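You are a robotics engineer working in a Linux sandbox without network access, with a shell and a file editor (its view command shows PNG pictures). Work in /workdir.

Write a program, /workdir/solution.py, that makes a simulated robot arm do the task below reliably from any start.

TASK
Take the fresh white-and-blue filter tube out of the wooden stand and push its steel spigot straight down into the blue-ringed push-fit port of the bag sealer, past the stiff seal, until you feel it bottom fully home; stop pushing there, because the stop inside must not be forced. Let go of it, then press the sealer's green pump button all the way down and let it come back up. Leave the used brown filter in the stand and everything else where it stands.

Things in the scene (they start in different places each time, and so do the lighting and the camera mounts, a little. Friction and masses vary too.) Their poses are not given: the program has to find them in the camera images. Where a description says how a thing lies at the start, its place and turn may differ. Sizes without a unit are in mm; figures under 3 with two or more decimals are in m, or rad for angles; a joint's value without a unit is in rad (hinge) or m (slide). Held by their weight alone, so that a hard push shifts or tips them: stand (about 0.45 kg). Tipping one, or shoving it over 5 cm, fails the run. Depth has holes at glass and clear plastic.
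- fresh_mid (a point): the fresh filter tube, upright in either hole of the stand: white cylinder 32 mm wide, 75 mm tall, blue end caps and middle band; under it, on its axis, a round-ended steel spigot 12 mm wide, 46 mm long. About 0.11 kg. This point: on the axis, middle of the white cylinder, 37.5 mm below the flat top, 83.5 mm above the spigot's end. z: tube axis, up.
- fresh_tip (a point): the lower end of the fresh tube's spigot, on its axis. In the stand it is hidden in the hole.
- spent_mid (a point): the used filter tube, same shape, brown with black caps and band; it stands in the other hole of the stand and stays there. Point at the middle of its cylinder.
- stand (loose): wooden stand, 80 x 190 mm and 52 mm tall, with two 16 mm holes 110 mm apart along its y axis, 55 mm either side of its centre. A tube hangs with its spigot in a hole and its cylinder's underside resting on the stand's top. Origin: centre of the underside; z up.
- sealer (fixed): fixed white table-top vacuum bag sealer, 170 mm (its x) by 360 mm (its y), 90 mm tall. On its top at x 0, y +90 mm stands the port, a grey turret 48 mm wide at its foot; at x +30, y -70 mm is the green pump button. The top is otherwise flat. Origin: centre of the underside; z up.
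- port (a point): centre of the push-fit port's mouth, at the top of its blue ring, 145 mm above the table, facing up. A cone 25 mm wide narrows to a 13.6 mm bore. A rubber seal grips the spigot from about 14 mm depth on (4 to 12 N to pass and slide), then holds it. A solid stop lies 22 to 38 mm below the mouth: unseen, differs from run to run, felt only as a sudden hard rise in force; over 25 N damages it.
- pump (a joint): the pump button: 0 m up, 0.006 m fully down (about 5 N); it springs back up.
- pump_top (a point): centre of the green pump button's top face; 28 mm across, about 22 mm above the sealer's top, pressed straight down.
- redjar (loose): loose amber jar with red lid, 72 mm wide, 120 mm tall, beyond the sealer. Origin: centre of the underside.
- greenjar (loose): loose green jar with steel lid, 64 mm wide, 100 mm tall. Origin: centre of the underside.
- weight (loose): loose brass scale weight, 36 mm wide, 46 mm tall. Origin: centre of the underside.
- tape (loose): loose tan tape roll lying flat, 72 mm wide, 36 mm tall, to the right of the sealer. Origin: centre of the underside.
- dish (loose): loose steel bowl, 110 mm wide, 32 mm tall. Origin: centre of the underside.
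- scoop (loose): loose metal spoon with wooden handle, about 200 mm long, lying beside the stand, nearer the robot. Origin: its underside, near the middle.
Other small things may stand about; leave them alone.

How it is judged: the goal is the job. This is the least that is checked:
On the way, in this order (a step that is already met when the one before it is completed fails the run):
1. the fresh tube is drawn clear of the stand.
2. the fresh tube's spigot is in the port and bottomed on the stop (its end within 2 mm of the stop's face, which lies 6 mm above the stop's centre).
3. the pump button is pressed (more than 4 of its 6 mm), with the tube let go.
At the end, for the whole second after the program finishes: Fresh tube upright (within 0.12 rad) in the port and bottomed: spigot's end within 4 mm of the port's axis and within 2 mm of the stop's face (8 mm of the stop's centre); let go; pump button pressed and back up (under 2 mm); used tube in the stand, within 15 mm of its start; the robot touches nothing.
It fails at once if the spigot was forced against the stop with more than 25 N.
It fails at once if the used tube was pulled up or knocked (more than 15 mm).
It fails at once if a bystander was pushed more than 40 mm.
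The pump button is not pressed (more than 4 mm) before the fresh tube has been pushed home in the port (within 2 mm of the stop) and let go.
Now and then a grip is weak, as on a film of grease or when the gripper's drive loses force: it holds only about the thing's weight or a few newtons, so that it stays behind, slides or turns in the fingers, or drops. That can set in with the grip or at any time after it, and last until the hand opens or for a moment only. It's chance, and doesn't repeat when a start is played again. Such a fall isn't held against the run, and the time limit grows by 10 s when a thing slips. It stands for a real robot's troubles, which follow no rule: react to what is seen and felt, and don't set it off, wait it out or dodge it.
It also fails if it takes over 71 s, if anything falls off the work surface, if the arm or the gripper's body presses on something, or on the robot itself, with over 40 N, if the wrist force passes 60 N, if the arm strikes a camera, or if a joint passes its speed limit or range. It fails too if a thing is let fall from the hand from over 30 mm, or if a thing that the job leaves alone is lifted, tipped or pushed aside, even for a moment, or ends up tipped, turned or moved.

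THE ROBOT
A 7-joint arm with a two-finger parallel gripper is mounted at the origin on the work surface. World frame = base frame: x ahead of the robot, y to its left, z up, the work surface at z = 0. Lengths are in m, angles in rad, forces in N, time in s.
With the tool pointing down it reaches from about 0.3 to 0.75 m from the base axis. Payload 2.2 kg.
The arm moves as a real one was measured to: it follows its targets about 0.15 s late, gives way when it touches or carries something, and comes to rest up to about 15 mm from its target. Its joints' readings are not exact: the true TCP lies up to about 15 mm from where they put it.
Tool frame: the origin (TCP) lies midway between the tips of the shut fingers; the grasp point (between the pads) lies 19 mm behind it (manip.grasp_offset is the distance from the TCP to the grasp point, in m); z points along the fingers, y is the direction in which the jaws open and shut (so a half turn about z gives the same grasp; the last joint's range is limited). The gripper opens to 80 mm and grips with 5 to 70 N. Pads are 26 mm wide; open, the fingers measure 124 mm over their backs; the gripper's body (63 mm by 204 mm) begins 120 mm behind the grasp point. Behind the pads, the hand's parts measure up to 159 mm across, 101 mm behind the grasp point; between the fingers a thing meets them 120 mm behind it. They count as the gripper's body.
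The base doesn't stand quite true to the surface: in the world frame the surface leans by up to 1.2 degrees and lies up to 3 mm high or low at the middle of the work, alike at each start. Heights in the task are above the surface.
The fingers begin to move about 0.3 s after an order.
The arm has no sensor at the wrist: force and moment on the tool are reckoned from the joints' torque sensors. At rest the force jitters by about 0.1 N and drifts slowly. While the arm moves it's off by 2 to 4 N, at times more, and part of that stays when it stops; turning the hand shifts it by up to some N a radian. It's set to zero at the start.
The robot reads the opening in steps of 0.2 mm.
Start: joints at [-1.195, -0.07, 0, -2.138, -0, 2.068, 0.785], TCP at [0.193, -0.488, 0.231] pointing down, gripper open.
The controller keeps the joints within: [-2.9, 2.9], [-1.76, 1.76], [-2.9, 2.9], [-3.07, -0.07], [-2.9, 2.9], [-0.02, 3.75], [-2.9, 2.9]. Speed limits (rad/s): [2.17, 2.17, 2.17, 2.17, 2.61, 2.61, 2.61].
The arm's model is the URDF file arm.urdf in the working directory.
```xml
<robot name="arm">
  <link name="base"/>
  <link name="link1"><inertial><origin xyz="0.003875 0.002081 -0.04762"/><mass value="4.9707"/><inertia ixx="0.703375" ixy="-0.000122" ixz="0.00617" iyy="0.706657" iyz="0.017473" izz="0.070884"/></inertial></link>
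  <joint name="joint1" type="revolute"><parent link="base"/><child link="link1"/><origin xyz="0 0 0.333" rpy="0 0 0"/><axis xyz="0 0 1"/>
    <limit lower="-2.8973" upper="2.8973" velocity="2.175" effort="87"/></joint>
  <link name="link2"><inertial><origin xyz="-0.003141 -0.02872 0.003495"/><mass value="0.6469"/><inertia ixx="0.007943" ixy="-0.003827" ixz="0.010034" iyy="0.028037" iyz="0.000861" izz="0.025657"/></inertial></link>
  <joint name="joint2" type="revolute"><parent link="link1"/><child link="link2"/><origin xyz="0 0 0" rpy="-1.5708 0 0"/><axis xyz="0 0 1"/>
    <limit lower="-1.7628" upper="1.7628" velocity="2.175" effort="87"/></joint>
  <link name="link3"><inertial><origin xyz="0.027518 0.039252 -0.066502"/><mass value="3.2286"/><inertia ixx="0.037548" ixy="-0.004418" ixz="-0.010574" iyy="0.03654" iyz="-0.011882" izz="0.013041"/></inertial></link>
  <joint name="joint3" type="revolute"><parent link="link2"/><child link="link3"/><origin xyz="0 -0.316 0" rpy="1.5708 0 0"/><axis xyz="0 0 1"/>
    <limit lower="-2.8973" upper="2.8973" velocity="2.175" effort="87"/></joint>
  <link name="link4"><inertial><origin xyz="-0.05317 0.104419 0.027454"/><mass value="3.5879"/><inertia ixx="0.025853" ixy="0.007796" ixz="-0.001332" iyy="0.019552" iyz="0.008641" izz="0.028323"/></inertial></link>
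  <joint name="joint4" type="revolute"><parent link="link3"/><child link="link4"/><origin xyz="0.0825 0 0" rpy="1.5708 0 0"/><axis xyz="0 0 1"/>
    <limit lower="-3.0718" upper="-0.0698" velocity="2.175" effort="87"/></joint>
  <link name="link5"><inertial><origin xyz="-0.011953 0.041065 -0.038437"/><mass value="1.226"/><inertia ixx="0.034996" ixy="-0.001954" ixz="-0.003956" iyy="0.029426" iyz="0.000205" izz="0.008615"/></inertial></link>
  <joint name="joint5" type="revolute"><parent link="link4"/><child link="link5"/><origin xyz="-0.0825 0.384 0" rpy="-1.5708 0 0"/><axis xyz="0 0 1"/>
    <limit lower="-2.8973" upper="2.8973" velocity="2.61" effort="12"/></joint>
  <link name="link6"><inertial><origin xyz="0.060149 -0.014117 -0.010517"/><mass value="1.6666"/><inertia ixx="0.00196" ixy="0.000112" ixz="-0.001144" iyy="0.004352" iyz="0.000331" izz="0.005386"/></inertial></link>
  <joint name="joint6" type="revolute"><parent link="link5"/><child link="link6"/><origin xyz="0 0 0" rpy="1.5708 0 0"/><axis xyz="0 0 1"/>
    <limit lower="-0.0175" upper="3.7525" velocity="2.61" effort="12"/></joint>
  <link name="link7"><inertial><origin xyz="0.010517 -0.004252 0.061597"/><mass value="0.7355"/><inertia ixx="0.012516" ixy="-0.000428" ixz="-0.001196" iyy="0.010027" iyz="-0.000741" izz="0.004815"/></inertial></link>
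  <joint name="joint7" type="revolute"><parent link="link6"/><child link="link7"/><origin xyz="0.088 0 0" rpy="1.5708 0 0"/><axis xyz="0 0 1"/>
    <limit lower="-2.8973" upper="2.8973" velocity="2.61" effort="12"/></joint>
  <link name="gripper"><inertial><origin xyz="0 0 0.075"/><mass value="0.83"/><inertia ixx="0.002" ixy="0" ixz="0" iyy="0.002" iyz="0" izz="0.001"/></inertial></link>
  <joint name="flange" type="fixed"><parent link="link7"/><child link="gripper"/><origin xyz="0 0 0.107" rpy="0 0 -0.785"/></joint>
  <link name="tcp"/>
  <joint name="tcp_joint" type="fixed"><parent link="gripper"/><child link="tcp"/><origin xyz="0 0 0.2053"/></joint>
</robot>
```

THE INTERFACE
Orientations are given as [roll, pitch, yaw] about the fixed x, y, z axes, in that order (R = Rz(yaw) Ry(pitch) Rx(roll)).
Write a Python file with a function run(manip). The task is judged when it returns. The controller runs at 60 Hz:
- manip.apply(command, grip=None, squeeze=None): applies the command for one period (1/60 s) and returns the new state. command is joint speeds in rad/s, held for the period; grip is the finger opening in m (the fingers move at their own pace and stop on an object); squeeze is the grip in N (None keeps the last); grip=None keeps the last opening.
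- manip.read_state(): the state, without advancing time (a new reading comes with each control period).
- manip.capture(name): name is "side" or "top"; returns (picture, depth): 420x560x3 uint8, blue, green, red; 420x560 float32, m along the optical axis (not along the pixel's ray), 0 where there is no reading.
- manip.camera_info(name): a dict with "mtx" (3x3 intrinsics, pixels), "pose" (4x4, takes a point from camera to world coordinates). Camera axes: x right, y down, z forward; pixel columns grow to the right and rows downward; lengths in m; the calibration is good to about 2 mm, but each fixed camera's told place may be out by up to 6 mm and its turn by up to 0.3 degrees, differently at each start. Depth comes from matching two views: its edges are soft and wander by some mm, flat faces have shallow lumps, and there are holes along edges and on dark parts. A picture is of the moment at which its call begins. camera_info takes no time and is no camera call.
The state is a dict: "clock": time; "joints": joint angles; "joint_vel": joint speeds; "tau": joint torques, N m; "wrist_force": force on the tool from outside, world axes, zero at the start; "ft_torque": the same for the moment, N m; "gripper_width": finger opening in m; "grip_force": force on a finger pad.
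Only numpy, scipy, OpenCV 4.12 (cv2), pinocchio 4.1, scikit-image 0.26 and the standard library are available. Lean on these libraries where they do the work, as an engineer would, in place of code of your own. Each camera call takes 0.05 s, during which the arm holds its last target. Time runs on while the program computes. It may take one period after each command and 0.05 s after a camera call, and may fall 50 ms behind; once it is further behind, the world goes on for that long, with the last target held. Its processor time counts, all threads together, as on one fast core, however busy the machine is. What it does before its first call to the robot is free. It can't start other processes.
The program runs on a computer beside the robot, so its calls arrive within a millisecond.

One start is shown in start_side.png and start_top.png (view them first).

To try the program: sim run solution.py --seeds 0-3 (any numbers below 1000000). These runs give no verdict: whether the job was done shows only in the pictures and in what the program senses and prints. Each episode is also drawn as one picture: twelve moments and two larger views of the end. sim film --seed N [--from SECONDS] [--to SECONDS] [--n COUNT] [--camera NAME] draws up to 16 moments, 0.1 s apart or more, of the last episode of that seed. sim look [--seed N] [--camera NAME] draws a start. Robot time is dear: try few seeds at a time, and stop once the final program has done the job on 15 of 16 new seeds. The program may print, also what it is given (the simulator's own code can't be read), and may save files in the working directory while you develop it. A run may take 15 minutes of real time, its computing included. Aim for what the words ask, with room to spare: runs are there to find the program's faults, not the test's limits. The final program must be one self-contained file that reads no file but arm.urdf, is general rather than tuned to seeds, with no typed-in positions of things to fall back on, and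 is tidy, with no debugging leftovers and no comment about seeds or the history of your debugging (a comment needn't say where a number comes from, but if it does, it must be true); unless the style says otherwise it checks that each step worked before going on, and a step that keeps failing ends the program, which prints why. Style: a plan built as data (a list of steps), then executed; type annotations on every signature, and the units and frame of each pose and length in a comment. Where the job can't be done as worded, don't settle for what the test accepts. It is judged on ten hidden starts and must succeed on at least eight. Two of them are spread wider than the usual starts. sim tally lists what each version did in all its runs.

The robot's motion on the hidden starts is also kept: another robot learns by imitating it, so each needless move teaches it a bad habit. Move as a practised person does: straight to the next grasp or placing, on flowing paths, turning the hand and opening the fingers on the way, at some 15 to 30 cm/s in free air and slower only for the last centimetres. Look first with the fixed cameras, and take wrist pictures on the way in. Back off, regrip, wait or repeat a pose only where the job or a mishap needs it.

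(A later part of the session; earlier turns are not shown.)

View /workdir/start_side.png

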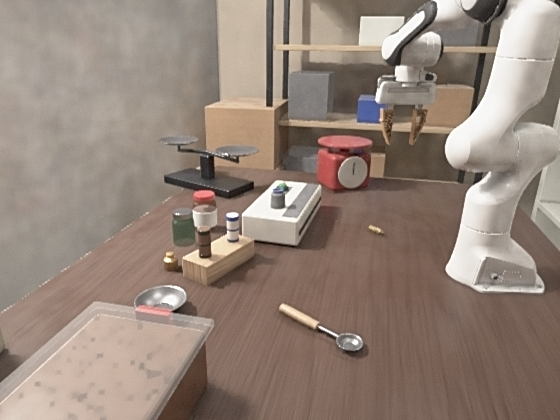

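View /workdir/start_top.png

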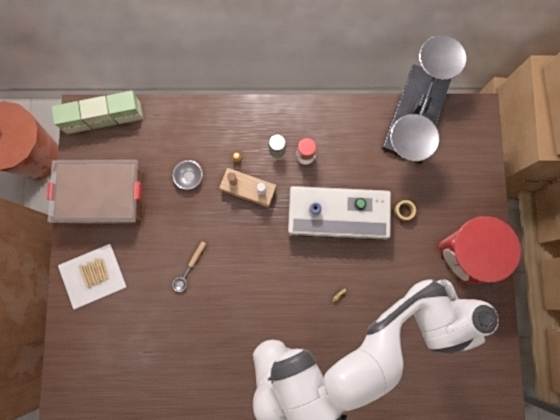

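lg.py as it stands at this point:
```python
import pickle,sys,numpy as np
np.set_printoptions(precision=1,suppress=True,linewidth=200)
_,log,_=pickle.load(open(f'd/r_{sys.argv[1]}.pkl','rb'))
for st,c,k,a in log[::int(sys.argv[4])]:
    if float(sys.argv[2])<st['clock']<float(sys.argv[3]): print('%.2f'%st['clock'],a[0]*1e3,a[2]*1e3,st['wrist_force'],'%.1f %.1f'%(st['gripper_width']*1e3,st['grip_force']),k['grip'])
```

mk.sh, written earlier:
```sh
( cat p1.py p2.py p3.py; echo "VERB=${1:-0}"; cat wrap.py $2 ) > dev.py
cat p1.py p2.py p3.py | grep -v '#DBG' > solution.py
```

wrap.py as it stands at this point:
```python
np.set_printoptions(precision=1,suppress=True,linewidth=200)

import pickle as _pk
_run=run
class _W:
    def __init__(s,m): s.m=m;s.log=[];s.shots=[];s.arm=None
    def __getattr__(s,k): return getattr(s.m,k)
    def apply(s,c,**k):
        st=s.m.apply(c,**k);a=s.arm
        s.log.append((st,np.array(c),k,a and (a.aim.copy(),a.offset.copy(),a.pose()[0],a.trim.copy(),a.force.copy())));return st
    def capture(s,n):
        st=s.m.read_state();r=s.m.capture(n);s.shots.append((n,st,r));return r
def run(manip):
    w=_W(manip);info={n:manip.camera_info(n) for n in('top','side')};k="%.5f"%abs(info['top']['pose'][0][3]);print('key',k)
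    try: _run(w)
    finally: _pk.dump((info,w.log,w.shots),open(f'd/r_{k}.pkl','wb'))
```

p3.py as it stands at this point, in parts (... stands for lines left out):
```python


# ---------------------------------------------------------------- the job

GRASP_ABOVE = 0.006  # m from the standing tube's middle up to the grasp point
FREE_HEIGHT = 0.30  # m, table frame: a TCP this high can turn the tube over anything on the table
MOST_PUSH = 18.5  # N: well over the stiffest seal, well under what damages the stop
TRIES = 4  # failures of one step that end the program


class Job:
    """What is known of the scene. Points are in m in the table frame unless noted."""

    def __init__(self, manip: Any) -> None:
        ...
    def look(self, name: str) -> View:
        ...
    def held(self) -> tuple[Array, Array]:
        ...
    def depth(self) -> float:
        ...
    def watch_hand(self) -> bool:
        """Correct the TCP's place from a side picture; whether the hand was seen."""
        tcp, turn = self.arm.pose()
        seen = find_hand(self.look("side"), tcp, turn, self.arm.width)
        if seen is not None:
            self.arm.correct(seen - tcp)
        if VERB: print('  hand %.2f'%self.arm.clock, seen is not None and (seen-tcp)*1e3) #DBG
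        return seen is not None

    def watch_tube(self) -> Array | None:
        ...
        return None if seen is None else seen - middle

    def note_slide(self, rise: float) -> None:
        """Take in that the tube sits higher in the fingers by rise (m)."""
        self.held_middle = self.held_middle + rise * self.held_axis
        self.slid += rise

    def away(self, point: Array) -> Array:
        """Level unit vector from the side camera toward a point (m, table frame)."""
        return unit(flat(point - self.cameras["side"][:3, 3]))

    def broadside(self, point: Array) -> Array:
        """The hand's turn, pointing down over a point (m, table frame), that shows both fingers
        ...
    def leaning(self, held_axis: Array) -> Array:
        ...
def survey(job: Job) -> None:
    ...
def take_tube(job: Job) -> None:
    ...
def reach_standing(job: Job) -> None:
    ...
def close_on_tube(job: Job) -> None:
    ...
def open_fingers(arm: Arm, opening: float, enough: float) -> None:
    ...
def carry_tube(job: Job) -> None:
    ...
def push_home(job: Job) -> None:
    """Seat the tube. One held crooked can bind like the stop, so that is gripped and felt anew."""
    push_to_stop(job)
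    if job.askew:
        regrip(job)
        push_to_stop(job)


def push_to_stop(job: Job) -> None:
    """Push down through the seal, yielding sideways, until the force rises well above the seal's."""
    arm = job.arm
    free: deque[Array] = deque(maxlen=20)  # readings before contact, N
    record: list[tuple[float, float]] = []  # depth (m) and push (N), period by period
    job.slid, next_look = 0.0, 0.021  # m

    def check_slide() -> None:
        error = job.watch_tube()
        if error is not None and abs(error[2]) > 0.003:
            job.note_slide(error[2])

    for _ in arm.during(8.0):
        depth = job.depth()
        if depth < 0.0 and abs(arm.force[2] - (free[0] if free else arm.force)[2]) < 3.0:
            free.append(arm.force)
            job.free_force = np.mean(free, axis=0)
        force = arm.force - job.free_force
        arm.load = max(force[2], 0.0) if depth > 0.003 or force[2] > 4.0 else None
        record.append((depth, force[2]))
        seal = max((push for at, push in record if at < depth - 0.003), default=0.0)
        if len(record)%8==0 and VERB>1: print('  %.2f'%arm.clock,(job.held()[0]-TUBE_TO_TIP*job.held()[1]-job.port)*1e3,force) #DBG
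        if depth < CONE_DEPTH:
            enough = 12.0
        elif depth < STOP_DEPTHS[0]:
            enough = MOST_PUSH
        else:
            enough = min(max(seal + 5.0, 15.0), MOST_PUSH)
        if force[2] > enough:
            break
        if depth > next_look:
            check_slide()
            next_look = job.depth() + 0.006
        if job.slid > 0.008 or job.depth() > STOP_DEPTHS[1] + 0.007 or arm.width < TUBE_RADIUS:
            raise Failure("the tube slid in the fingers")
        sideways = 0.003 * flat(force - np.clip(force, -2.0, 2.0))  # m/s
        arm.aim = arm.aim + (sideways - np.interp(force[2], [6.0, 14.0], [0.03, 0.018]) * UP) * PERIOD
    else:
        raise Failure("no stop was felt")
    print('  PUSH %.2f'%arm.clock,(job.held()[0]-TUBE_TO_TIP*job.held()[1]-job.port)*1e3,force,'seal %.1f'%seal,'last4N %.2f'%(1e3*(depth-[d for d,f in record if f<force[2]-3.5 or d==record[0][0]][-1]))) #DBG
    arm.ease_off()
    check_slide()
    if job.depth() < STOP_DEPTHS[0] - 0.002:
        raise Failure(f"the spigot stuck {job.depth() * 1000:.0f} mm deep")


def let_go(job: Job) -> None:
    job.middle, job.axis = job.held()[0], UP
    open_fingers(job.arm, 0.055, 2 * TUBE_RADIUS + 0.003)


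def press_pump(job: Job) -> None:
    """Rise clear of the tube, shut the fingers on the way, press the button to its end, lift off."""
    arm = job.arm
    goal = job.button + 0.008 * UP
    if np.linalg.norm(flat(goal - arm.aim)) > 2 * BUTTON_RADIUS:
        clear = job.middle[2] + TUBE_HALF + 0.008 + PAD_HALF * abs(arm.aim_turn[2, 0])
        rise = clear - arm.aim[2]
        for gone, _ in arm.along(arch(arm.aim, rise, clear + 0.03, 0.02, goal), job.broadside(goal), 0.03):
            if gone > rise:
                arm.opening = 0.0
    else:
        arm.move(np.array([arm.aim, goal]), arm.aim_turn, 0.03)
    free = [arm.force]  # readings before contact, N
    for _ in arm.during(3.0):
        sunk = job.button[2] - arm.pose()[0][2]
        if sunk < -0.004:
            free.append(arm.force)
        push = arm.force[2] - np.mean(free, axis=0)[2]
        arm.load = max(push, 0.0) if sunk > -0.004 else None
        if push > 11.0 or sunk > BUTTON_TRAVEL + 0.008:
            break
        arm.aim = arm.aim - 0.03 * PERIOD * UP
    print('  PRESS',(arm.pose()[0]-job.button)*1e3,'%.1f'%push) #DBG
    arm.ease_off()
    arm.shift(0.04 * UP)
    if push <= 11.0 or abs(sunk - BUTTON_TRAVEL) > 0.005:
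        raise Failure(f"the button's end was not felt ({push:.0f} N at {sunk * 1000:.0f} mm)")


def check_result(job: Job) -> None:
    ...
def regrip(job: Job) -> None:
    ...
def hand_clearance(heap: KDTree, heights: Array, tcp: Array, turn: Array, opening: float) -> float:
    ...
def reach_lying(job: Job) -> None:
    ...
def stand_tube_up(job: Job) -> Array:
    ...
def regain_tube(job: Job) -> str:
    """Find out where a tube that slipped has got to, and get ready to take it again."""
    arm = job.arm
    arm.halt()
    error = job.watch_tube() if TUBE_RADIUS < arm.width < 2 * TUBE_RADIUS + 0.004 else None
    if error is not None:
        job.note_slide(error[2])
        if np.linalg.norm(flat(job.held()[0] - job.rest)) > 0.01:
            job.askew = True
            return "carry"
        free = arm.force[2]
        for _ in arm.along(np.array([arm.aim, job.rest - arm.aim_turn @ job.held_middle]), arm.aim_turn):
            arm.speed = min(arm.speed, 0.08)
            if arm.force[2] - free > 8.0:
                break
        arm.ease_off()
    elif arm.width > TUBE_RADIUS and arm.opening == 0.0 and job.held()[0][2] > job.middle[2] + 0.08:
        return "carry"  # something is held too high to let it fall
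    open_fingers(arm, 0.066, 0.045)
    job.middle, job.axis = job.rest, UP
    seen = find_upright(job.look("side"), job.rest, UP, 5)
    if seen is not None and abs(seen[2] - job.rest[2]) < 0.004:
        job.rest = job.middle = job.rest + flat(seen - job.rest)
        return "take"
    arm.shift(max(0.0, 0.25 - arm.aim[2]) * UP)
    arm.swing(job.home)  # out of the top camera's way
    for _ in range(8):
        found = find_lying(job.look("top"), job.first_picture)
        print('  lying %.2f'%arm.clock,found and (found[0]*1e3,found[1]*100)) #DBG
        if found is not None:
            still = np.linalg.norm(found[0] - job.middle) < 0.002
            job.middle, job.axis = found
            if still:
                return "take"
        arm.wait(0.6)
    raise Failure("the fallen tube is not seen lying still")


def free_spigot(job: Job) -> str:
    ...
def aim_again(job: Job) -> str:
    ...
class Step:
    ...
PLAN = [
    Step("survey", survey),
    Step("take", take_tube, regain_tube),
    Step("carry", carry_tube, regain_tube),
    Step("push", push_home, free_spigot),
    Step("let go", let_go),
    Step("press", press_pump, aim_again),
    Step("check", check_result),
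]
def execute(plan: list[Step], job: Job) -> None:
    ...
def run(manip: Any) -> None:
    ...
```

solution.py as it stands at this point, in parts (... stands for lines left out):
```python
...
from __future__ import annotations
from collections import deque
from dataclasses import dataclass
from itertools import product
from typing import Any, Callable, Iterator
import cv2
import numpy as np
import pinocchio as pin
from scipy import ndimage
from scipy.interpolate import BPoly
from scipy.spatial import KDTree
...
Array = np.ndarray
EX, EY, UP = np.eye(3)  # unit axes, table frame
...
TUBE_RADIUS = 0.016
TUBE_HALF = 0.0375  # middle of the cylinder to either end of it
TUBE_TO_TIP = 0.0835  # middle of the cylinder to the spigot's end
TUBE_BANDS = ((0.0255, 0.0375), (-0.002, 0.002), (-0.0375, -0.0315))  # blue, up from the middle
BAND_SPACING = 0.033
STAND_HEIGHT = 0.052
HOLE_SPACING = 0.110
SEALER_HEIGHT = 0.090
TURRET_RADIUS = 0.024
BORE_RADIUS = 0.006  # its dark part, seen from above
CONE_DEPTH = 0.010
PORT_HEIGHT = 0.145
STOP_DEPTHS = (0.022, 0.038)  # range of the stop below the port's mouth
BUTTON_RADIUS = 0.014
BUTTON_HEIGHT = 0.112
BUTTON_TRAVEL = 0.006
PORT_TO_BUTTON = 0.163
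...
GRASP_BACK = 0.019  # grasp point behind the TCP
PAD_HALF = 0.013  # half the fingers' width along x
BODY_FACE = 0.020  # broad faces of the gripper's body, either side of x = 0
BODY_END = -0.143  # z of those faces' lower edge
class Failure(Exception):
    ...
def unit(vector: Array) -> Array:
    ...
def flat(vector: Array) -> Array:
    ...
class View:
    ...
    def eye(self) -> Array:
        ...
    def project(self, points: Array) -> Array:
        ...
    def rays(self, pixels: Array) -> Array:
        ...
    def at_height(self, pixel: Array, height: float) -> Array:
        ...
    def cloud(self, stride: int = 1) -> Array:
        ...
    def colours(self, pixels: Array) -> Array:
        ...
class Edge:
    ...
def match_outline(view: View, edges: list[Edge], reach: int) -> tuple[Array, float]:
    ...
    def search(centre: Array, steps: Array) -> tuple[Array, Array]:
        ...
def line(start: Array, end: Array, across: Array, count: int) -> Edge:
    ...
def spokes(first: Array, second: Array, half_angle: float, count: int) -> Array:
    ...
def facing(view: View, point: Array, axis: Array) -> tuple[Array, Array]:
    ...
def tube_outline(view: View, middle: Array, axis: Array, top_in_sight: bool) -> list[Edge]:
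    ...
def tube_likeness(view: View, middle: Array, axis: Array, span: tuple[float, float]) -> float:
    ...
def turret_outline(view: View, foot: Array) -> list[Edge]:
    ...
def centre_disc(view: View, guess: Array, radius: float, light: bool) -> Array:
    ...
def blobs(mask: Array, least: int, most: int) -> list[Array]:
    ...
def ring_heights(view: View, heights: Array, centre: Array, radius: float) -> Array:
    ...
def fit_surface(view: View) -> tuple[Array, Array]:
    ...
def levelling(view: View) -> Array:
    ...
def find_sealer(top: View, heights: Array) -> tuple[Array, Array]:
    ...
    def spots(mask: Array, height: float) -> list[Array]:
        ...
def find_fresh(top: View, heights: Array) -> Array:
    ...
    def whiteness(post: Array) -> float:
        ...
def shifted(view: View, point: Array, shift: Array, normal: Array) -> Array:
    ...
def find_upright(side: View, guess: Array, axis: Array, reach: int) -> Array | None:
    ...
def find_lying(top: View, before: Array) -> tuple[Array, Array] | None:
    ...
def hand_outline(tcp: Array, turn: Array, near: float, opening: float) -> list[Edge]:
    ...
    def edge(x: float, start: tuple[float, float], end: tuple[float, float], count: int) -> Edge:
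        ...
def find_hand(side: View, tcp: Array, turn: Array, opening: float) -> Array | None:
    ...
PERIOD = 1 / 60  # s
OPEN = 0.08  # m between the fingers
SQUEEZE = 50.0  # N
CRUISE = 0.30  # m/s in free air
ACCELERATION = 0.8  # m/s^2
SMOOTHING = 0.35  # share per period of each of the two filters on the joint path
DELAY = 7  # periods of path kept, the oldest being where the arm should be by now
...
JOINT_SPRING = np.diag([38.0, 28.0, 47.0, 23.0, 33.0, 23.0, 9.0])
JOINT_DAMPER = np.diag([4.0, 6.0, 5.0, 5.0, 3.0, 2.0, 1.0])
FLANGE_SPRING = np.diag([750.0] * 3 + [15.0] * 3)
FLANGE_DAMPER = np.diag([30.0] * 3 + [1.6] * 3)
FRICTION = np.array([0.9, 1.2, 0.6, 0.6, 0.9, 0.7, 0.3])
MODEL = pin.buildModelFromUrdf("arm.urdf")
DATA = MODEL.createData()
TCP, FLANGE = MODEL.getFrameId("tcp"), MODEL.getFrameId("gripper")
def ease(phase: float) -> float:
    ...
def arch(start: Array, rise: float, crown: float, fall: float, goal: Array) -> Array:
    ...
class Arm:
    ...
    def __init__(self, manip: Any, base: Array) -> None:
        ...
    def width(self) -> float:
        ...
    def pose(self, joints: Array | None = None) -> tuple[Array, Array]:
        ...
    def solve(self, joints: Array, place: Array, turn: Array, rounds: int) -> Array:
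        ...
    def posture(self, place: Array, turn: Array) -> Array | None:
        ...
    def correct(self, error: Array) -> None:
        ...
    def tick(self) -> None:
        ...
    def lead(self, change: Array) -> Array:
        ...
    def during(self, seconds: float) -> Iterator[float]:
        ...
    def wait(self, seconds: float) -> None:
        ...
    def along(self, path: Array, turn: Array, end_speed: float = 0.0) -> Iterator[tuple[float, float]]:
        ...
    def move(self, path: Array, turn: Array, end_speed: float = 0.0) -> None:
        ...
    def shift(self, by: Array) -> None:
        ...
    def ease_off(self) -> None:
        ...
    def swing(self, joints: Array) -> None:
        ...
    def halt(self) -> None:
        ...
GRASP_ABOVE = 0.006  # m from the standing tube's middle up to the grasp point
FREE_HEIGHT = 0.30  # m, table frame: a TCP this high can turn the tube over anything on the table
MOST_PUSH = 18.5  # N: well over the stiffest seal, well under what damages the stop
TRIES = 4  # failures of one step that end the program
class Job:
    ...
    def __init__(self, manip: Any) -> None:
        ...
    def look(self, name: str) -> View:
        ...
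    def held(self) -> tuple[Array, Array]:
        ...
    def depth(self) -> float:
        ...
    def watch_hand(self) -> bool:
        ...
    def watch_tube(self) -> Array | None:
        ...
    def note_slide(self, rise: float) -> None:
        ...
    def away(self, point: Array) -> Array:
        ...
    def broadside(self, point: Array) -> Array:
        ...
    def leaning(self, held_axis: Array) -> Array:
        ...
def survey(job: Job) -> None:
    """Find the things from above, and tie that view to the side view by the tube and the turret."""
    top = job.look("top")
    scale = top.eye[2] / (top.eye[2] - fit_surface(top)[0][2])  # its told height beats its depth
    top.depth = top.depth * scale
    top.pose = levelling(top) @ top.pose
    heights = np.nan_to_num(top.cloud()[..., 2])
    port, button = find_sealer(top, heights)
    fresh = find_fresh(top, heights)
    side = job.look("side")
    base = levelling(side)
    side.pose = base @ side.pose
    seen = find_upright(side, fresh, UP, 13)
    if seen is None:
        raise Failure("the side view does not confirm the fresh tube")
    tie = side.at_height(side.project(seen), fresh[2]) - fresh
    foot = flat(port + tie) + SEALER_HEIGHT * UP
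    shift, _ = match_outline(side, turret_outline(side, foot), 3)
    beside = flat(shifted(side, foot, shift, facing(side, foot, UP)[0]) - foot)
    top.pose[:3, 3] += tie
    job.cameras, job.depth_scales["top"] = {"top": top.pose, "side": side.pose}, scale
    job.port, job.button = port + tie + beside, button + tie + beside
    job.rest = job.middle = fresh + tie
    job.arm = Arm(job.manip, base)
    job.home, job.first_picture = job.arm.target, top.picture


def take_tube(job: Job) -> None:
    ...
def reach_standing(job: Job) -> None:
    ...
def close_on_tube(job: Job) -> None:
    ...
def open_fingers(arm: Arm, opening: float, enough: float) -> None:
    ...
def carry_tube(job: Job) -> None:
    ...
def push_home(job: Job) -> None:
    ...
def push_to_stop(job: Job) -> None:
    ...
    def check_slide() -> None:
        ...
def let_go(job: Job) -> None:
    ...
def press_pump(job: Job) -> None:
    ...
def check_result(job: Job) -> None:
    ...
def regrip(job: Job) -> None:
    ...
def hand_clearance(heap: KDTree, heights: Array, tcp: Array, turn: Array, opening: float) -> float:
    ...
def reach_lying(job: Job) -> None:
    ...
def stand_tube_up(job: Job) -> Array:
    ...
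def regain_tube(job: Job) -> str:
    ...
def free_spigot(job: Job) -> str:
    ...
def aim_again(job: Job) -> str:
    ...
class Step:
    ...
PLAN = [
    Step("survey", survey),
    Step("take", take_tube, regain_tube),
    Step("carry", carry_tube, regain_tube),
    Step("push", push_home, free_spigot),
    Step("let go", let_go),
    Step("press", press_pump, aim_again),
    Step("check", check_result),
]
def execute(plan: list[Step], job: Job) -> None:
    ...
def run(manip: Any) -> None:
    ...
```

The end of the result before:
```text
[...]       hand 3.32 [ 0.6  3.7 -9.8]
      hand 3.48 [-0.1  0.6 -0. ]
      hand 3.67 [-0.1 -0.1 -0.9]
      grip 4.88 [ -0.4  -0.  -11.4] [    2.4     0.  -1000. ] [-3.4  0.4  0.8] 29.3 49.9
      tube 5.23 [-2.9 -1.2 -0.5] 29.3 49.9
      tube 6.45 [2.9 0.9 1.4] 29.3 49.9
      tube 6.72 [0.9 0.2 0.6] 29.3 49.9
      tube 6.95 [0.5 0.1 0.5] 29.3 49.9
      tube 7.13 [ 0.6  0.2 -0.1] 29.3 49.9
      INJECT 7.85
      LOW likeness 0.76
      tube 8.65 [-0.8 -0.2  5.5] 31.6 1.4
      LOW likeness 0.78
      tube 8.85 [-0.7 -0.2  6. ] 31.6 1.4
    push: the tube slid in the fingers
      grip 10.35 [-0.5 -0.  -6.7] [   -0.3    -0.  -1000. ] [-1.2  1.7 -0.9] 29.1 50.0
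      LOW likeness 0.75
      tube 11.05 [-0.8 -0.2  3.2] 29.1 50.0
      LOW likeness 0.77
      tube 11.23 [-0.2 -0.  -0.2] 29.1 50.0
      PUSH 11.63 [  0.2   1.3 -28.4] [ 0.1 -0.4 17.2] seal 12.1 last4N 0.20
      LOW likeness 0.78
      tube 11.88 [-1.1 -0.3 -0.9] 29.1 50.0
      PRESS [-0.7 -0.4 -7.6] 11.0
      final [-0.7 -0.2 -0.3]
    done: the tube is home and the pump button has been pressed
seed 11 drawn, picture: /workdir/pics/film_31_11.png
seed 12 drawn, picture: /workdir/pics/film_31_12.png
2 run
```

```bash
cd /workdir; python3 lg.py 0.23158 6.3 9.3 4; python3 lg.py 0.26686 7 9.1 4; cat p1.py p2.py > lib.py; cat > t4.py <<'E'
import pickle,numpy as np
src=open('solution.py').read().replace("    top.pose[:3, 3] += tie","    print('dz %.1f'%(1e3*(shifted(side, foot, shift, facing(side, foot, UP)[0]) - foot)[2]));top.pose[:3, 3] += tie")
exec(src)
class M:
    def __init__(s,k): s.info,s.log,s.shots=pickle.load(open(f'd/r_{k}.pkl','rb'))
    def camera_info(s,n): return s.info[n]
    def capture(s,n): return [x for x in s.shots if x[0]==n][0][2]
    def read_state(s): return s.shots[0][1]
for k,p in (('0.25947',5.5),('0.23604',8.2),('0.24481',6),('0.27200',7.4),('0.23158',11.5),('0.26686',9.3),('0.24536',5.4),('0.27186',6.4),('0.24202',5.3),('0.25447',7.6)):
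    print(p,end=' ');survey(Job(M(k)))
E
python3 t4.py
```

```text
6.32 [566.2 -30.8 217.6] [564.6 -29.5 223. ] [-0.3  0.5  1.4] 29.3 49.9 0.0
6.38 [566.2 -30.8 215.6] [564.5 -29.5 221.3] [-1.4  0.1  1.1] 29.3 49.9 0.0
6.45 [566.2 -30.8 213.6] [564.6 -29.5 219.5] [ 0.7 -1.1  1.8] 29.3 49.9 0.0
6.52 [566.2 -30.8 211.6] [564.9 -29.5 217.4] [ 0.4 -1.   1.3] 29.3 49.9 0.0
6.58 [566.2 -30.8 209.6] [565.3 -29.6 215.1] [ 0.1 -0.2  1. ] 29.3 49.9 0.0
6.65 [566.2 -30.8 207.6] [565.7 -29.6 212.7] [2.5 0.4 1.5] 29.3 49.9 0.0
6.72 [566.2 -30.8 205.6] [566.  -29.7 210.4] [ 1.1  0.8 -1.4] 29.3 49.9 0.0
6.78 [566.2 -30.8 203.6] [566.  -29.7 208.1] [-0.1 -0.2 -0.9] 29.3 49.9 0.0
6.85 [566.2 -30.8 201.6] [566.3 -29.7 206.1] [ 0.7 -1.2  0.2] 29.3 49.9 0.0
6.92 [566.2 -30.8 199.6] [567.2 -29.9 204.5] [ 0.4 -1.3  0.3] 29.3 49.9 0.0
6.98 [566.2 -30.8 197.6] [567.5 -30.  202.8] [-0.2 -2.4  1.1] 29.3 49.9 0.0
7.05 [566.2 -30.8 195.6] [567.6 -30.1 201.3] [-0.5 -2.2  1.8] 29.3 49.9 0.0
7.12 [566.2 -30.8 193.6] [567.7 -30.5 200.4] [ 0.4 -2.9  4.2] 29.3 49.9 0.0
7.18 [566.2 -30.8 191.6] [567.7 -30.8 199.8] [-0.4 -1.2  5.9] 29.3 49.9 0.0
7.25 [566.2 -30.8 189.6] [567.6 -30.9 199.6] [-0.6 -1.   7.7] 29.3 49.9 0.0
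7.32 [566.2 -30.8 187.7] [567.6 -30.8 199.4] [-0.2 -0.7  9.1] 29.3 49.9 0.0
7.38 [566.2 -30.8 185.9] [567.6 -30.8 199.2] [-0.5 -0.6 11. ] 29.3 49.9 0.0
7.45 [566.2 -30.8 184.3] [567.5 -30.8 199.1] [-0.2 -0.4 12.3] 29.3 49.9 0.0
7.52 [566.2 -30.8 182.8] [567.5 -30.8 199. ] [-0.5 -0.5 13.5] 29.3 49.9 0.0
7.58 [566.2 -30.8 181.5] [567.4 -30.8 198.9] [-0.3 -0.7 14.6] 29.3 49.9 0.0
7.65 [566.2 -30.8 180.2] [567.4 -30.8 198.8] [ 0.3 -0.6 15.4] 29.3 49.9 0.0
7.72 [566.2 -30.8 179. ] [567.4 -30.8 198.5] [-0.5 -0.2 16.9] 29.1 49.9 0.0
7.78 [566.2 -30.8 177.8] [567.4 -30.8 198.3] [-0.  -0.1 17.4] 29.1 49.9 0.0
7.85 [566.2 -30.8 176.6] [567.3 -30.8 198.2] [ 0.5  0.2 17.6] 29.3 49.9 0.0
7.92 [566.2 -30.8 175.4] [567.2 -30.8 197.1] [ 0.2 -0.  12.7] 29.3 49.9 0.0
8.03 [566.2 -30.8 173.3] [567.2 -30.9 192. ] [ 2.3 -1.8 10.3] 29.3 49.9 0.0
8.15 [566.2 -30.8 170.6] [567.5 -30.9 186.9] [-0.  -1.4  8.8] 29.3 49.9 0.0
8.22 [566.2 -30.8 169. ] [567.7 -31.  184.8] [ 0.6 -2.4  9. ] 29.3 49.9 0.0
8.33 [566.2 -30.8 165.9] [567.8 -31.  181.6] [ 1.  -1.3 10.1] 29.1 49.9 0.0
8.40 [566.2 -30.8 164.2] [567.9 -31.  179.8] [ 0.5 -0.3 10.1] 29.1 49.9 0.0
8.47 [566.2 -30.8 162.6] [567.9 -31.  178.2] [ 1.2 -0.9 10.2] 29.1 49.9 0.0
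8.58 [566.2 -30.8 159.8] [567.9 -31.  176.6] [ 0.1 -1.5 13.7] 29.1 49.9 0.0
8.65 [566.2 -30.8 158.4] [567.9 -31.  176.5] [-0.6 -1.7 15.7] 29.1 49.9 0.0
8.72 [566.2 -30.8 157.2] [567.9 -31.  176.5] [-0.1 -1.6 16. ] 29.1 49.9 0.0
8.78 [566.2 -30.8 156. ] [567.8 -31.  176.4] [ 0.2 -1.7 16.8] 29.1 49.9 0.0
8.85 [566.2 -30.8 154.8] [567.8 -31.  176.4] [ 0.2 -1.5 17.6] 29.1 49.9 0.0
8.92 [566.2 -30.8 153.6] [567.8 -31.  176.3] [ 0.3 -1.5 18.5] 29.1 49.9 0.0
8.98 [566.2 -30.8 152.4] [567.7 -31.  176.3] [ 0.2 -1.2 19.8] 29.1 49.9 0.0
9.05 [566.6 -30.9 158.4] [567.7 -31.  176.2] [ 0.3 -1.  20.6] 29.1 49.9 0.0
9.12 [567.1 -30.9 166.3] [567.9 -31.  176.5] [ 0.6 -0.9 10.8] 29.1 49.9 0.0
9.18 [567.6 -31.  174.3] [568.  -31.  176.7] [ 0.6 -0.9  7.6] 29.1 49.9 0.0
7.05 [508.9 -40.2 203.6] [509.2 -38.8 208.7] [-0.3  3.5 -1.2] 29.3 22.9 0.0
7.12 [508.9 -40.2 201.6] [509.8 -38.9 206.9] [-0.4  2.7  0.3] 29.3 22.9 0.0
7.18 [508.9 -40.2 199.6] [509.9 -38.9 205. ] [-0.2  1.3  0.5] 29.3 22.9 0.0
7.25 [508.9 -40.2 197.6] [510.1 -38.9 203.1] [ 1.   1.  -0.5] 29.3 22.9 0.0
7.32 [508.9 -40.2 195.6] [510.6 -39.  201.6] [0.2 1.4 0.7] 29.3 22.9 0.0
7.38 [508.9 -40.2 193.6] [511.  -39.  200.6] [-0.5 -0.4  3. ] 29.3 22.9 0.0
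7.45 [508.9 -40.2 191.6] [511.  -39.  199.8] [0.5 0.9 3.6] 29.3 22.9 0.0
7.52 [508.9 -40.2 189.6] [510.9 -38.9 198.9] [0.1 1.6 6.9] 28.1 50.0 0.0
7.58 [508.9 -40.2 187.7] [510.8 -38.9 198.7] [0.2 2.1 8.7] 28.1 50.0 0.0
7.65 [508.9 -40.2 186. ] [510.8 -38.9 198.6] [ 0.4  2.3 10.1] 28.1 50.0 0.0
7.72 [508.9 -40.2 184.5] [510.7 -38.9 198.4] [ 0.   2.5 11.5] 28.1 50.0 0.0
7.78 [508.9 -40.2 183.1] [510.7 -38.9 198.3] [ 0.2  2.4 12.6] 28.1 50.0 0.0
7.85 [508.9 -40.2 181.8] [510.7 -38.8 198.3] [ 0.5  2.4 12.9] 28.1 50.0 0.0
7.92 [508.9 -40.2 180.6] [510.6 -38.8 198. ] [ 1.   1.9 14.3] 28.1 50.0 0.0
7.98 [508.9 -40.2 179.4] [510.6 -38.8 197.8] [ 1.   1.9 15.3] 28.1 50.0 0.0
8.05 [508.9 -40.2 178.2] [510.6 -38.8 197.4] [ 1.2  0.9 13.8] 28.1 50.0 0.0
8.17 [508.9 -40.2 176.1] [510.3 -38.8 194.2] [2.1 1.  9.9] 28.1 50.0 0.0
8.23 [508.9 -40.2 174.8] [510.4 -38.8 191.4] [1.8 2.1 8.6] 28.1 50.0 0.0
8.35 [508.9 -40.2 172. ] [510.7 -38.8 187.2] [1.9 1.8 9.3] 28.1 50.0 0.0
8.42 [508.9 -40.2 170.4] [510.8 -38.8 185.3] [1.3 2.1 9.7] 28.1 50.0 0.0
8.48 [508.9 -40.2 168.9] [510.9 -38.8 183.9] [-0.3  3.1  9.7] 28.1 50.0 0.0
8.60 [508.9 -40.2 166.3] [510.9 -38.9 182.9] [-1.3  1.7 13.4] 28.1 50.0 0.0
8.67 [508.9 -40.2 165.1] [510.9 -38.9 182.8] [-1.   1.9 14.9] 28.1 50.0 0.0
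8.73 [508.9 -40.2 163.9] [510.9 -38.9 182.7] [-0.6  2.1 15.6] 28.1 50.0 0.0
8.80 [508.9 -40.2 162.7] [510.8 -38.9 182.7] [-0.6  2.2 16.5] 28.1 50.0 0.0
8.87 [508.9 -40.2 161.5] [510.8 -38.8 182.6] [-0.6  2.6 17.5] 28.1 50.0 0.0
8.93 [508.9 -40.2 160.6] [510.8 -38.8 182.6] [-0.4  2.6 18.5] 28.1 50.0 0.0
9.00 [509.5 -39.8 167.9] [510.7 -38.8 182.5] [-0.1  2.5 19.4] 28.1 50.0 0.0
9.07 [510.1 -39.3 175.3] [510.9 -38.8 182.9] [0.9 1.8 8.8] 28.1 50.0 0.0
5.5 dz 2.4
8.2 dz 1.9
6 dz 2.1
7.4 dz 1.3
11.5 dz 1.4
9.3 dz 0.8
5.4 dz 0.9
6.4 dz 1.6
5.3 dz 2.0
7.6 dz 0.9
```

```bash
cd /workdir; python3 lg.py 0.23158 11.7 13.5 4; python3 - <<'E'
s=open('p3.py').read()
a=s.index("def push_to_stop");b=s.index("def let_go")
s=s[:a]+'''def push_limit(record: list[tuple[float, float]]) -> tuple[float, bool]:
    """From the depths (m) and pushes (N) so far: the push (N) at which to stop, and whether the
    spigot is past the seal's lip, so that only the stop could resist that much."""
    depth = record[-1][0]
    lately = [push for at, push in record if depth - 0.005 < at < depth - 0.003]
    sliding = float(np.median(lately)) if lately else 0.0
    spare = depth - STOP_DEPTHS[0]
    if spare > 0.001 or (spare > -0.002 and (sliding > 3.5 or not lately)):
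        return float(np.clip(sliding + 5.0, *STOP_PUSHES)), True
    return (RIM_PUSH if depth < CONE_DEPTH else LIP_PUSH), False


def push_to_stop(job: Job) -> None:
    """Push down through the seal, yielding sideways, until the force rises well above the seal's."""
    arm = job.arm
    free: deque[Array] = deque(maxlen=20)  # readings before contact, N
    record: list[tuple[float, float]] = []  # depth (m) and push (N), period by period
    job.slid, next_look = 0.0, 0.016  # m
    for _ in arm.during(8.0):
        depth = job.depth()
        if depth < 0.0 and abs(arm.force[2] - (free[0] if free else arm.force)[2]) < 3.0:
            free.append(arm.force)
            job.free_force = np.mean(free, axis=0)
        force = arm.force - job.free_force
        arm.load = max(force[2], 0.0) if depth > 0.003 or force[2] > 4.0 else None
        record.append((depth, force[2]))
        limit, past_seal = push_limit(record)
        if force[2] > limit:
            break
        if depth > next_look:
            job.watch_slide()
            next_look = job.depth() + 0.005
        if job.slid > 0.008 or job.depth() > STOP_DEPTHS[1] + 0.007 or arm.width < TUBE_RADIUS:
            raise Failure("the tube slid in the fingers")
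        sideways = 0.003 * flat(force - np.clip(force, -2.0, 2.0))  # m/s
        arm.aim = arm.aim + (sideways - np.interp(force[2], [6.0, 14.0], [0.03, 0.018]) * UP) * PERIOD
    else:
        raise Failure("no stop was felt")
    hump=max([(f,d) for d,f in record if d<.021],default=(0,0));print('  PUSH %.2f'%arm.clock,(job.held()[0]-TUBE_TO_TIP*job.held()[1]-job.port)*1e3,force,'hump %.1f at %.1f slid %.1f'%(hump[0],hump[1]*1e3,job.slid*1e3),'last3N %.2f'%(1e3*(depth-[d for d,f in record if f<force[2]-3 or d==record[0][0]][-1]))) #DBG
    arm.ease_off()
    job.watch_slide()
    if not past_seal or job.depth() < STOP_DEPTHS[0] - 0.003:
        raise Failure(f"the spigot stuck {job.depth() * 1000:.0f} mm deep")


'''+s[b:]
s=s.replace("MOST_PUSH = 18.5  # N: well over the stiffest seal, well under what damages the stop\n",
"""RIM_PUSH = 12.0  # N at most while the tip is on the port's rim or in its cone
LIP_PUSH = 22.0  # N at most to get through the seal's lip, short of any stop
STOP_PUSHES = (15.0, 18.0)  # N: range of the push that tells the stop from the sliding seal
BUTTON_PUSH = 11.0  # N: clearly more than the button's spring
""").replace("push > 11.0","push > BUTTON_PUSH").replace("push <= 11.0","push <= BUTTON_PUSH")
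s=s.replace('''    def away(self''','''    def watch_slide(self) -> bool:
        """Measure how far the tube has slid in the fingers; whether it was seen."""
        error = self.watch_tube()
        if error is not None:
            self.note_slide(error[2])
        return error is not None

    def away(self''')
s=s.replace('''    error = job.watch_tube() if TUBE_RADIUS < arm.width < 2 * TUBE_RADIUS + 0.004 else None
    if error is not None:
        job.note_slide(error[2])
''','''    holding = TUBE_RADIUS < arm.width < 2 * TUBE_RADIUS + 0.004
    if holding and job.watch_slide():
''').replace("elif arm.width > TUBE_RADIUS and arm.opening == 0.0 and","elif holding and")
s=s.replace('''        for gone, _ in arm.along(arch(arm.aim, rise, clear + 0.03, 0.02, goal), job.broadside(goal), 0.03):
            if gone > rise:
                arm.opening = 0.0
''','''        path, looks = arch(arm.aim, rise, clear + 0.03, 0.02, goal), [0.08, 0.05]  # m before the goal
        for gone, left in arm.along(path, job.broadside(goal), 0.03):
            if gone > rise:
                arm.opening = 0.0
            if looks and left < looks[0]:
                looks = [] if job.watch_hand() else looks[1:]
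''').replace("'%.1f'%push) #DBG","'%.1f'%push);job.look('side') #DBG").replace("if VERB: print('  hand","if VERB or self.arm.clock>6: print('  hand")
open('p3.py','w').write(s)
E
sh mk.sh 0; sim run dev.py --seeds 7,8,13,14 | grep -v drawn
cat > v5.py <<'E'
import pickle,sys,glob,os,cv2,numpy as np
t=[]
for f in sorted(glob.glob('d/r_*'),key=os.path.getmtime)[-int(sys.argv[1]):]:
    info,log,shots=pickle.load(open(f,'rb'));K,T=info['side']['mtx'],info['side']['pose'];p=K@T[:3,:3].T@(log[-1][3][2]-T[:3,3]);u,w=(p[:2]/p[2]).astype(int);print(f)
    t.append(np.vstack([cv2.resize(shots[i][2][0][w-25:w+30,u-28:u+28],None,fx=8,fy=8,interpolation=2) for i in(1,-2,-1)]))
cv2.imwrite('a.png',np.hstack(t))
E
python3 v5.py 4
```

View /workdir/a.png

```text
11.77 [ 567.3 -193.7  108.5] [ 567.2 -191.9  114.3] [ 0.7 -0.   1.7] 0.5 0.0 0.0
11.83 [ 567.3 -193.7  106.5] [ 567.3 -192.   111.9] [-0.5 -0.4 -0.9] 0.5 0.0 0.0
11.90 [ 567.3 -193.7  104.5] [ 567.4 -192.1  109.6] [-0.3  0.3  0. ] 0.5 0.0 0.0
11.97 [ 567.3 -193.7  102.5] [ 567.5 -192.2  107.5] [ 0.6 -0.2  1.4] 0.5 0.8 0.0
12.03 [ 567.3 -193.7  100.5] [ 567.5 -192.2  106. ] [ 0.8 -0.6  2.1] 0.5 1.2 0.0
12.10 [ 567.3 -193.7   98.5] [ 567.5 -192.2  105.2] [ 0.8 -1.4  3.3] 0.5 1.4 0.0
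12.17 [ 567.3 -193.7   96.5] [ 567.5 -192.2  104.4] [ 0.9 -1.1  4. ] 0.5 1.6 0.0
12.23 [ 567.3 -193.7   94.5] [ 567.5 -192.2  103.4] [ 2.3 -1.2  4.2] 0.5 1.9 0.0
12.30 [ 567.3 -193.7   92.5] [ 567.5 -192.2  102.2] [ 1.1 -0.9  5.1] 0.5 2.2 0.0
12.37 [ 567.3 -193.7   90.5] [ 567.5 -192.2  100.9] [-1.7  0.4 11.3] 0.5 5.4 0.0
12.43 [ 567.3 -193.7   88.5] [ 567.6 -192.2  100.6] [-2.5  0.8 11.6] 0.5 5.4 0.0
12.50 [ 567.3 -193.7   86.5] [ 567.5 -192.2  100.6] [-2.2  0.5 12.3] 0.5 5.6 0.0
12.57 [ 567.3 -193.4   88.4] [ 567.4 -192.2  100.5] [-1.6  0.6 13.1] 0.5 5.9 0.0
12.63 [ 567.4 -192.9   93.3] [ 567.4 -192.1  100.4] [-1.   0.8 12.2] 0.5 5.7 0.0
12.70 [ 567.4 -192.4   98.1] [ 567.4 -192.2  101.2] [0.8 0.9 6.2] 0.5 2.3 0.0
12.77 [ 567.4 -192.2  100.5] [ 567.5 -192.2  101.7] [0.2 1.9 5.8] 0.5 2.2 0.0
12.83 [ 567.4 -192.2  102.7] [ 567.5 -192.2  102.1] [0.1 1.3 5.3] 0.5 2.1 0.0
12.90 [ 567.4 -192.2  108.5] [ 567.5 -192.2  102.2] [-0.2  1.6  4.6] 0.5 2.1 0.0
12.97 [ 567.4 -192.2  116.4] [ 567.7 -192.3  103.2] [-1.8  1.7  2.7] 0.5 1.7 0.0
13.03 [ 567.4 -192.2  122.8] [ 567.7 -192.3  106.8] [-1.2  0.6 -0.1] 0.5 0.1 0.0
13.10 [ 567.4 -192.2  127.8] [ 567.9 -192.3  112.2] [-0.9 -0.5 -0.5] 0.5 0.0 0.0
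13.17 [ 567.4 -192.2  131.7] [ 568.2 -192.5  117.4] [ 1.  -0.3  0.7] 0.5 0.0 0.0
13.23 [ 567.4 -192.2  134.8] [ 568.5 -192.6  122.1] [ 0.  -0.2 -1.9] 0.5 0.0 0.0
13.30 [ 567.4 -192.2  137.3] [ 568.7 -192.7  126.3] [ 0.7 -1.5  1.3] 0.5 0.0 0.0
13.37 [ 567.4 -192.2  139.2] [ 568.8 -192.7  130.2] [ 0.4  0.2 -1.2] 0.5 0.0 0.0
13.43 [ 567.4 -192.2  140.5] [ 568.7 -192.7  133.6] [ 0.4 -0.6  0.2] 0.5 0.0 0.0
seed 7: ran (14.62 s, 0.07 s of it while the program computed)
  peaks (forces smoothed over 0.04 s; joint_speed as a share of its limit): {'wrist_N': 15.12, 'joint_speed': 0.35}
  printed:
    key 0.23158
      scene [629.2 195.   89.5] [566.2 -30.8 145. ] [-0.6 10.7 -0. ] [-0.9 -0.2  0. ] 0.9963
      grip 4.33 [  0.   -0.  -11.4] [    0.4     0.  -1000. ] [-0.2 -0.2  1.6] 29.3 49.9
      PUSH 8.68 [  1.9   0.1 -39.4] [ 0.5 -1.2 15.1] hump 9.3 at 20.9 slid 3.7 last3N 0.53
      hand 10.57 [-0.1  0.5  3.7]
      PRESS [-0.3  0.9 -9.5] 11.2
      final [-1.9 -0.5 -0.3]
    done: the tube is home and the pump button has been pressed
seed 8: ran (14.27 s)
  peaks (forces smoothed over 0.04 s; joint_speed as a share of its limit): {'wrist_N': 14.84, 'joint_speed': 0.38}
  printed:
    key 0.26686
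      scene [507.5 269.1  89.5] [508.7 -39.6 145. ] [-2.9 -3.6  0. ] [0.6 0.1 0. ] 1.0045
      grip 4.37 [ -0.6  -0.  -11.4] [    2.1     0.  -1000. ] [0.7 2.1 0.9] 29.3 49.9
      PUSH 8.62 [  1.7  -1.2 -31.7] [-0.1  0.  15.5] hump 14.1 at 17.3 slid 1.0 last3N 0.09
      hand 10.47 [ 0.6 -0.   0.4]
      PRESS [-0.3  1.  -7.4] 11.0
      final [-1.4 -0.3 -0.1]
    done: the tube is home and the pump button has been pressed
seed 13: ran (14.35 s, 0.05 s of it while the program computed)
  peaks (forces smoothed over 0.04 s; joint_speed as a share of its limit): {'wrist_N': 15.35, 'joint_speed': 0.4}
  printed:
    key 0.26930
      scene [454.5 259.8  89.5] [536.3 -57.  145. ] [-7.8 -4.7  0. ] [-0.1 -0.   0. ] 0.9979
      grip 4.27 [ -0.8  -0.  -11.3] [    2.6     0.  -1000. ] [2.6 1.9 3.7] 29.3 49.9
      PUSH 8.60 [  1.6  -2.3 -33.8] [ 1.5 -0.2 15.5] hump 11.4 at 18.6 slid -0.1 last3N 0.19
      hand 10.45 [ 0.9 -0.8 -1.5]
      PRESS [-0.5  0.5 -7.4] 11.1
      final [-1.1 -0.3  0.3]
    done: the tube is home and the pump button has been pressed
seed 14: ran (21.57 s)
  peaks (forces smoothed over 0.04 s; joint_speed as a share of its limit): {'wrist_N': 17.09, 'joint_speed': 0.41}
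  printed:
    key 0.26608
      scene [421.8 134.9  89.5] [549.8 -83.4 145. ] [6.  2.1 0. ] [-2.2 -0.5  0. ] 1.0028
      grip 3.85 [ -0.2  -0.  -11.2] [    2.9     0.  -1000. ] [-0.7  0.9  2. ] 29.3 50.0
      PUSH 7.78 [  1.4  -2.1 -28.4] [-2.2 -1.4 15.1] hump 10.2 at 20.3 slid 1.2 last3N 0.16
      hand 9.65 [ 0.4  1.7 -0.4]
      PRESS [ -0.3   1.5 -11.3] 11.0
    press: the button's end was not felt (11 N at 11 mm)
      hand 12.53 [-0.2  0.  -0.2]
      PRESS [ -0.2   1.4 -11.4] 11.0
    press: the button's end was not felt (11 N at 11 mm)
      hand 15.17 [-0.   0.1  0.1]
      PRESS [ -0.2   1.3 -11.4] 11.0
    press: the button's end was not felt (11 N at 11 mm)
      hand 17.85 [ 0.2 -0.3 -0.4]
      PRESS [ -0.5   0.4 -11.7] 11.0
    press: the button's end was not felt (11 N at 12 mm)
    giving up: 'press' failed 4 times: the button's end was not felt (11 N at 12 mm)
4 run
d/r_0.23158.pkl
d/r_0.26686.pkl
d/r_0.26930.pkl
d/r_0.26608.pkl
```

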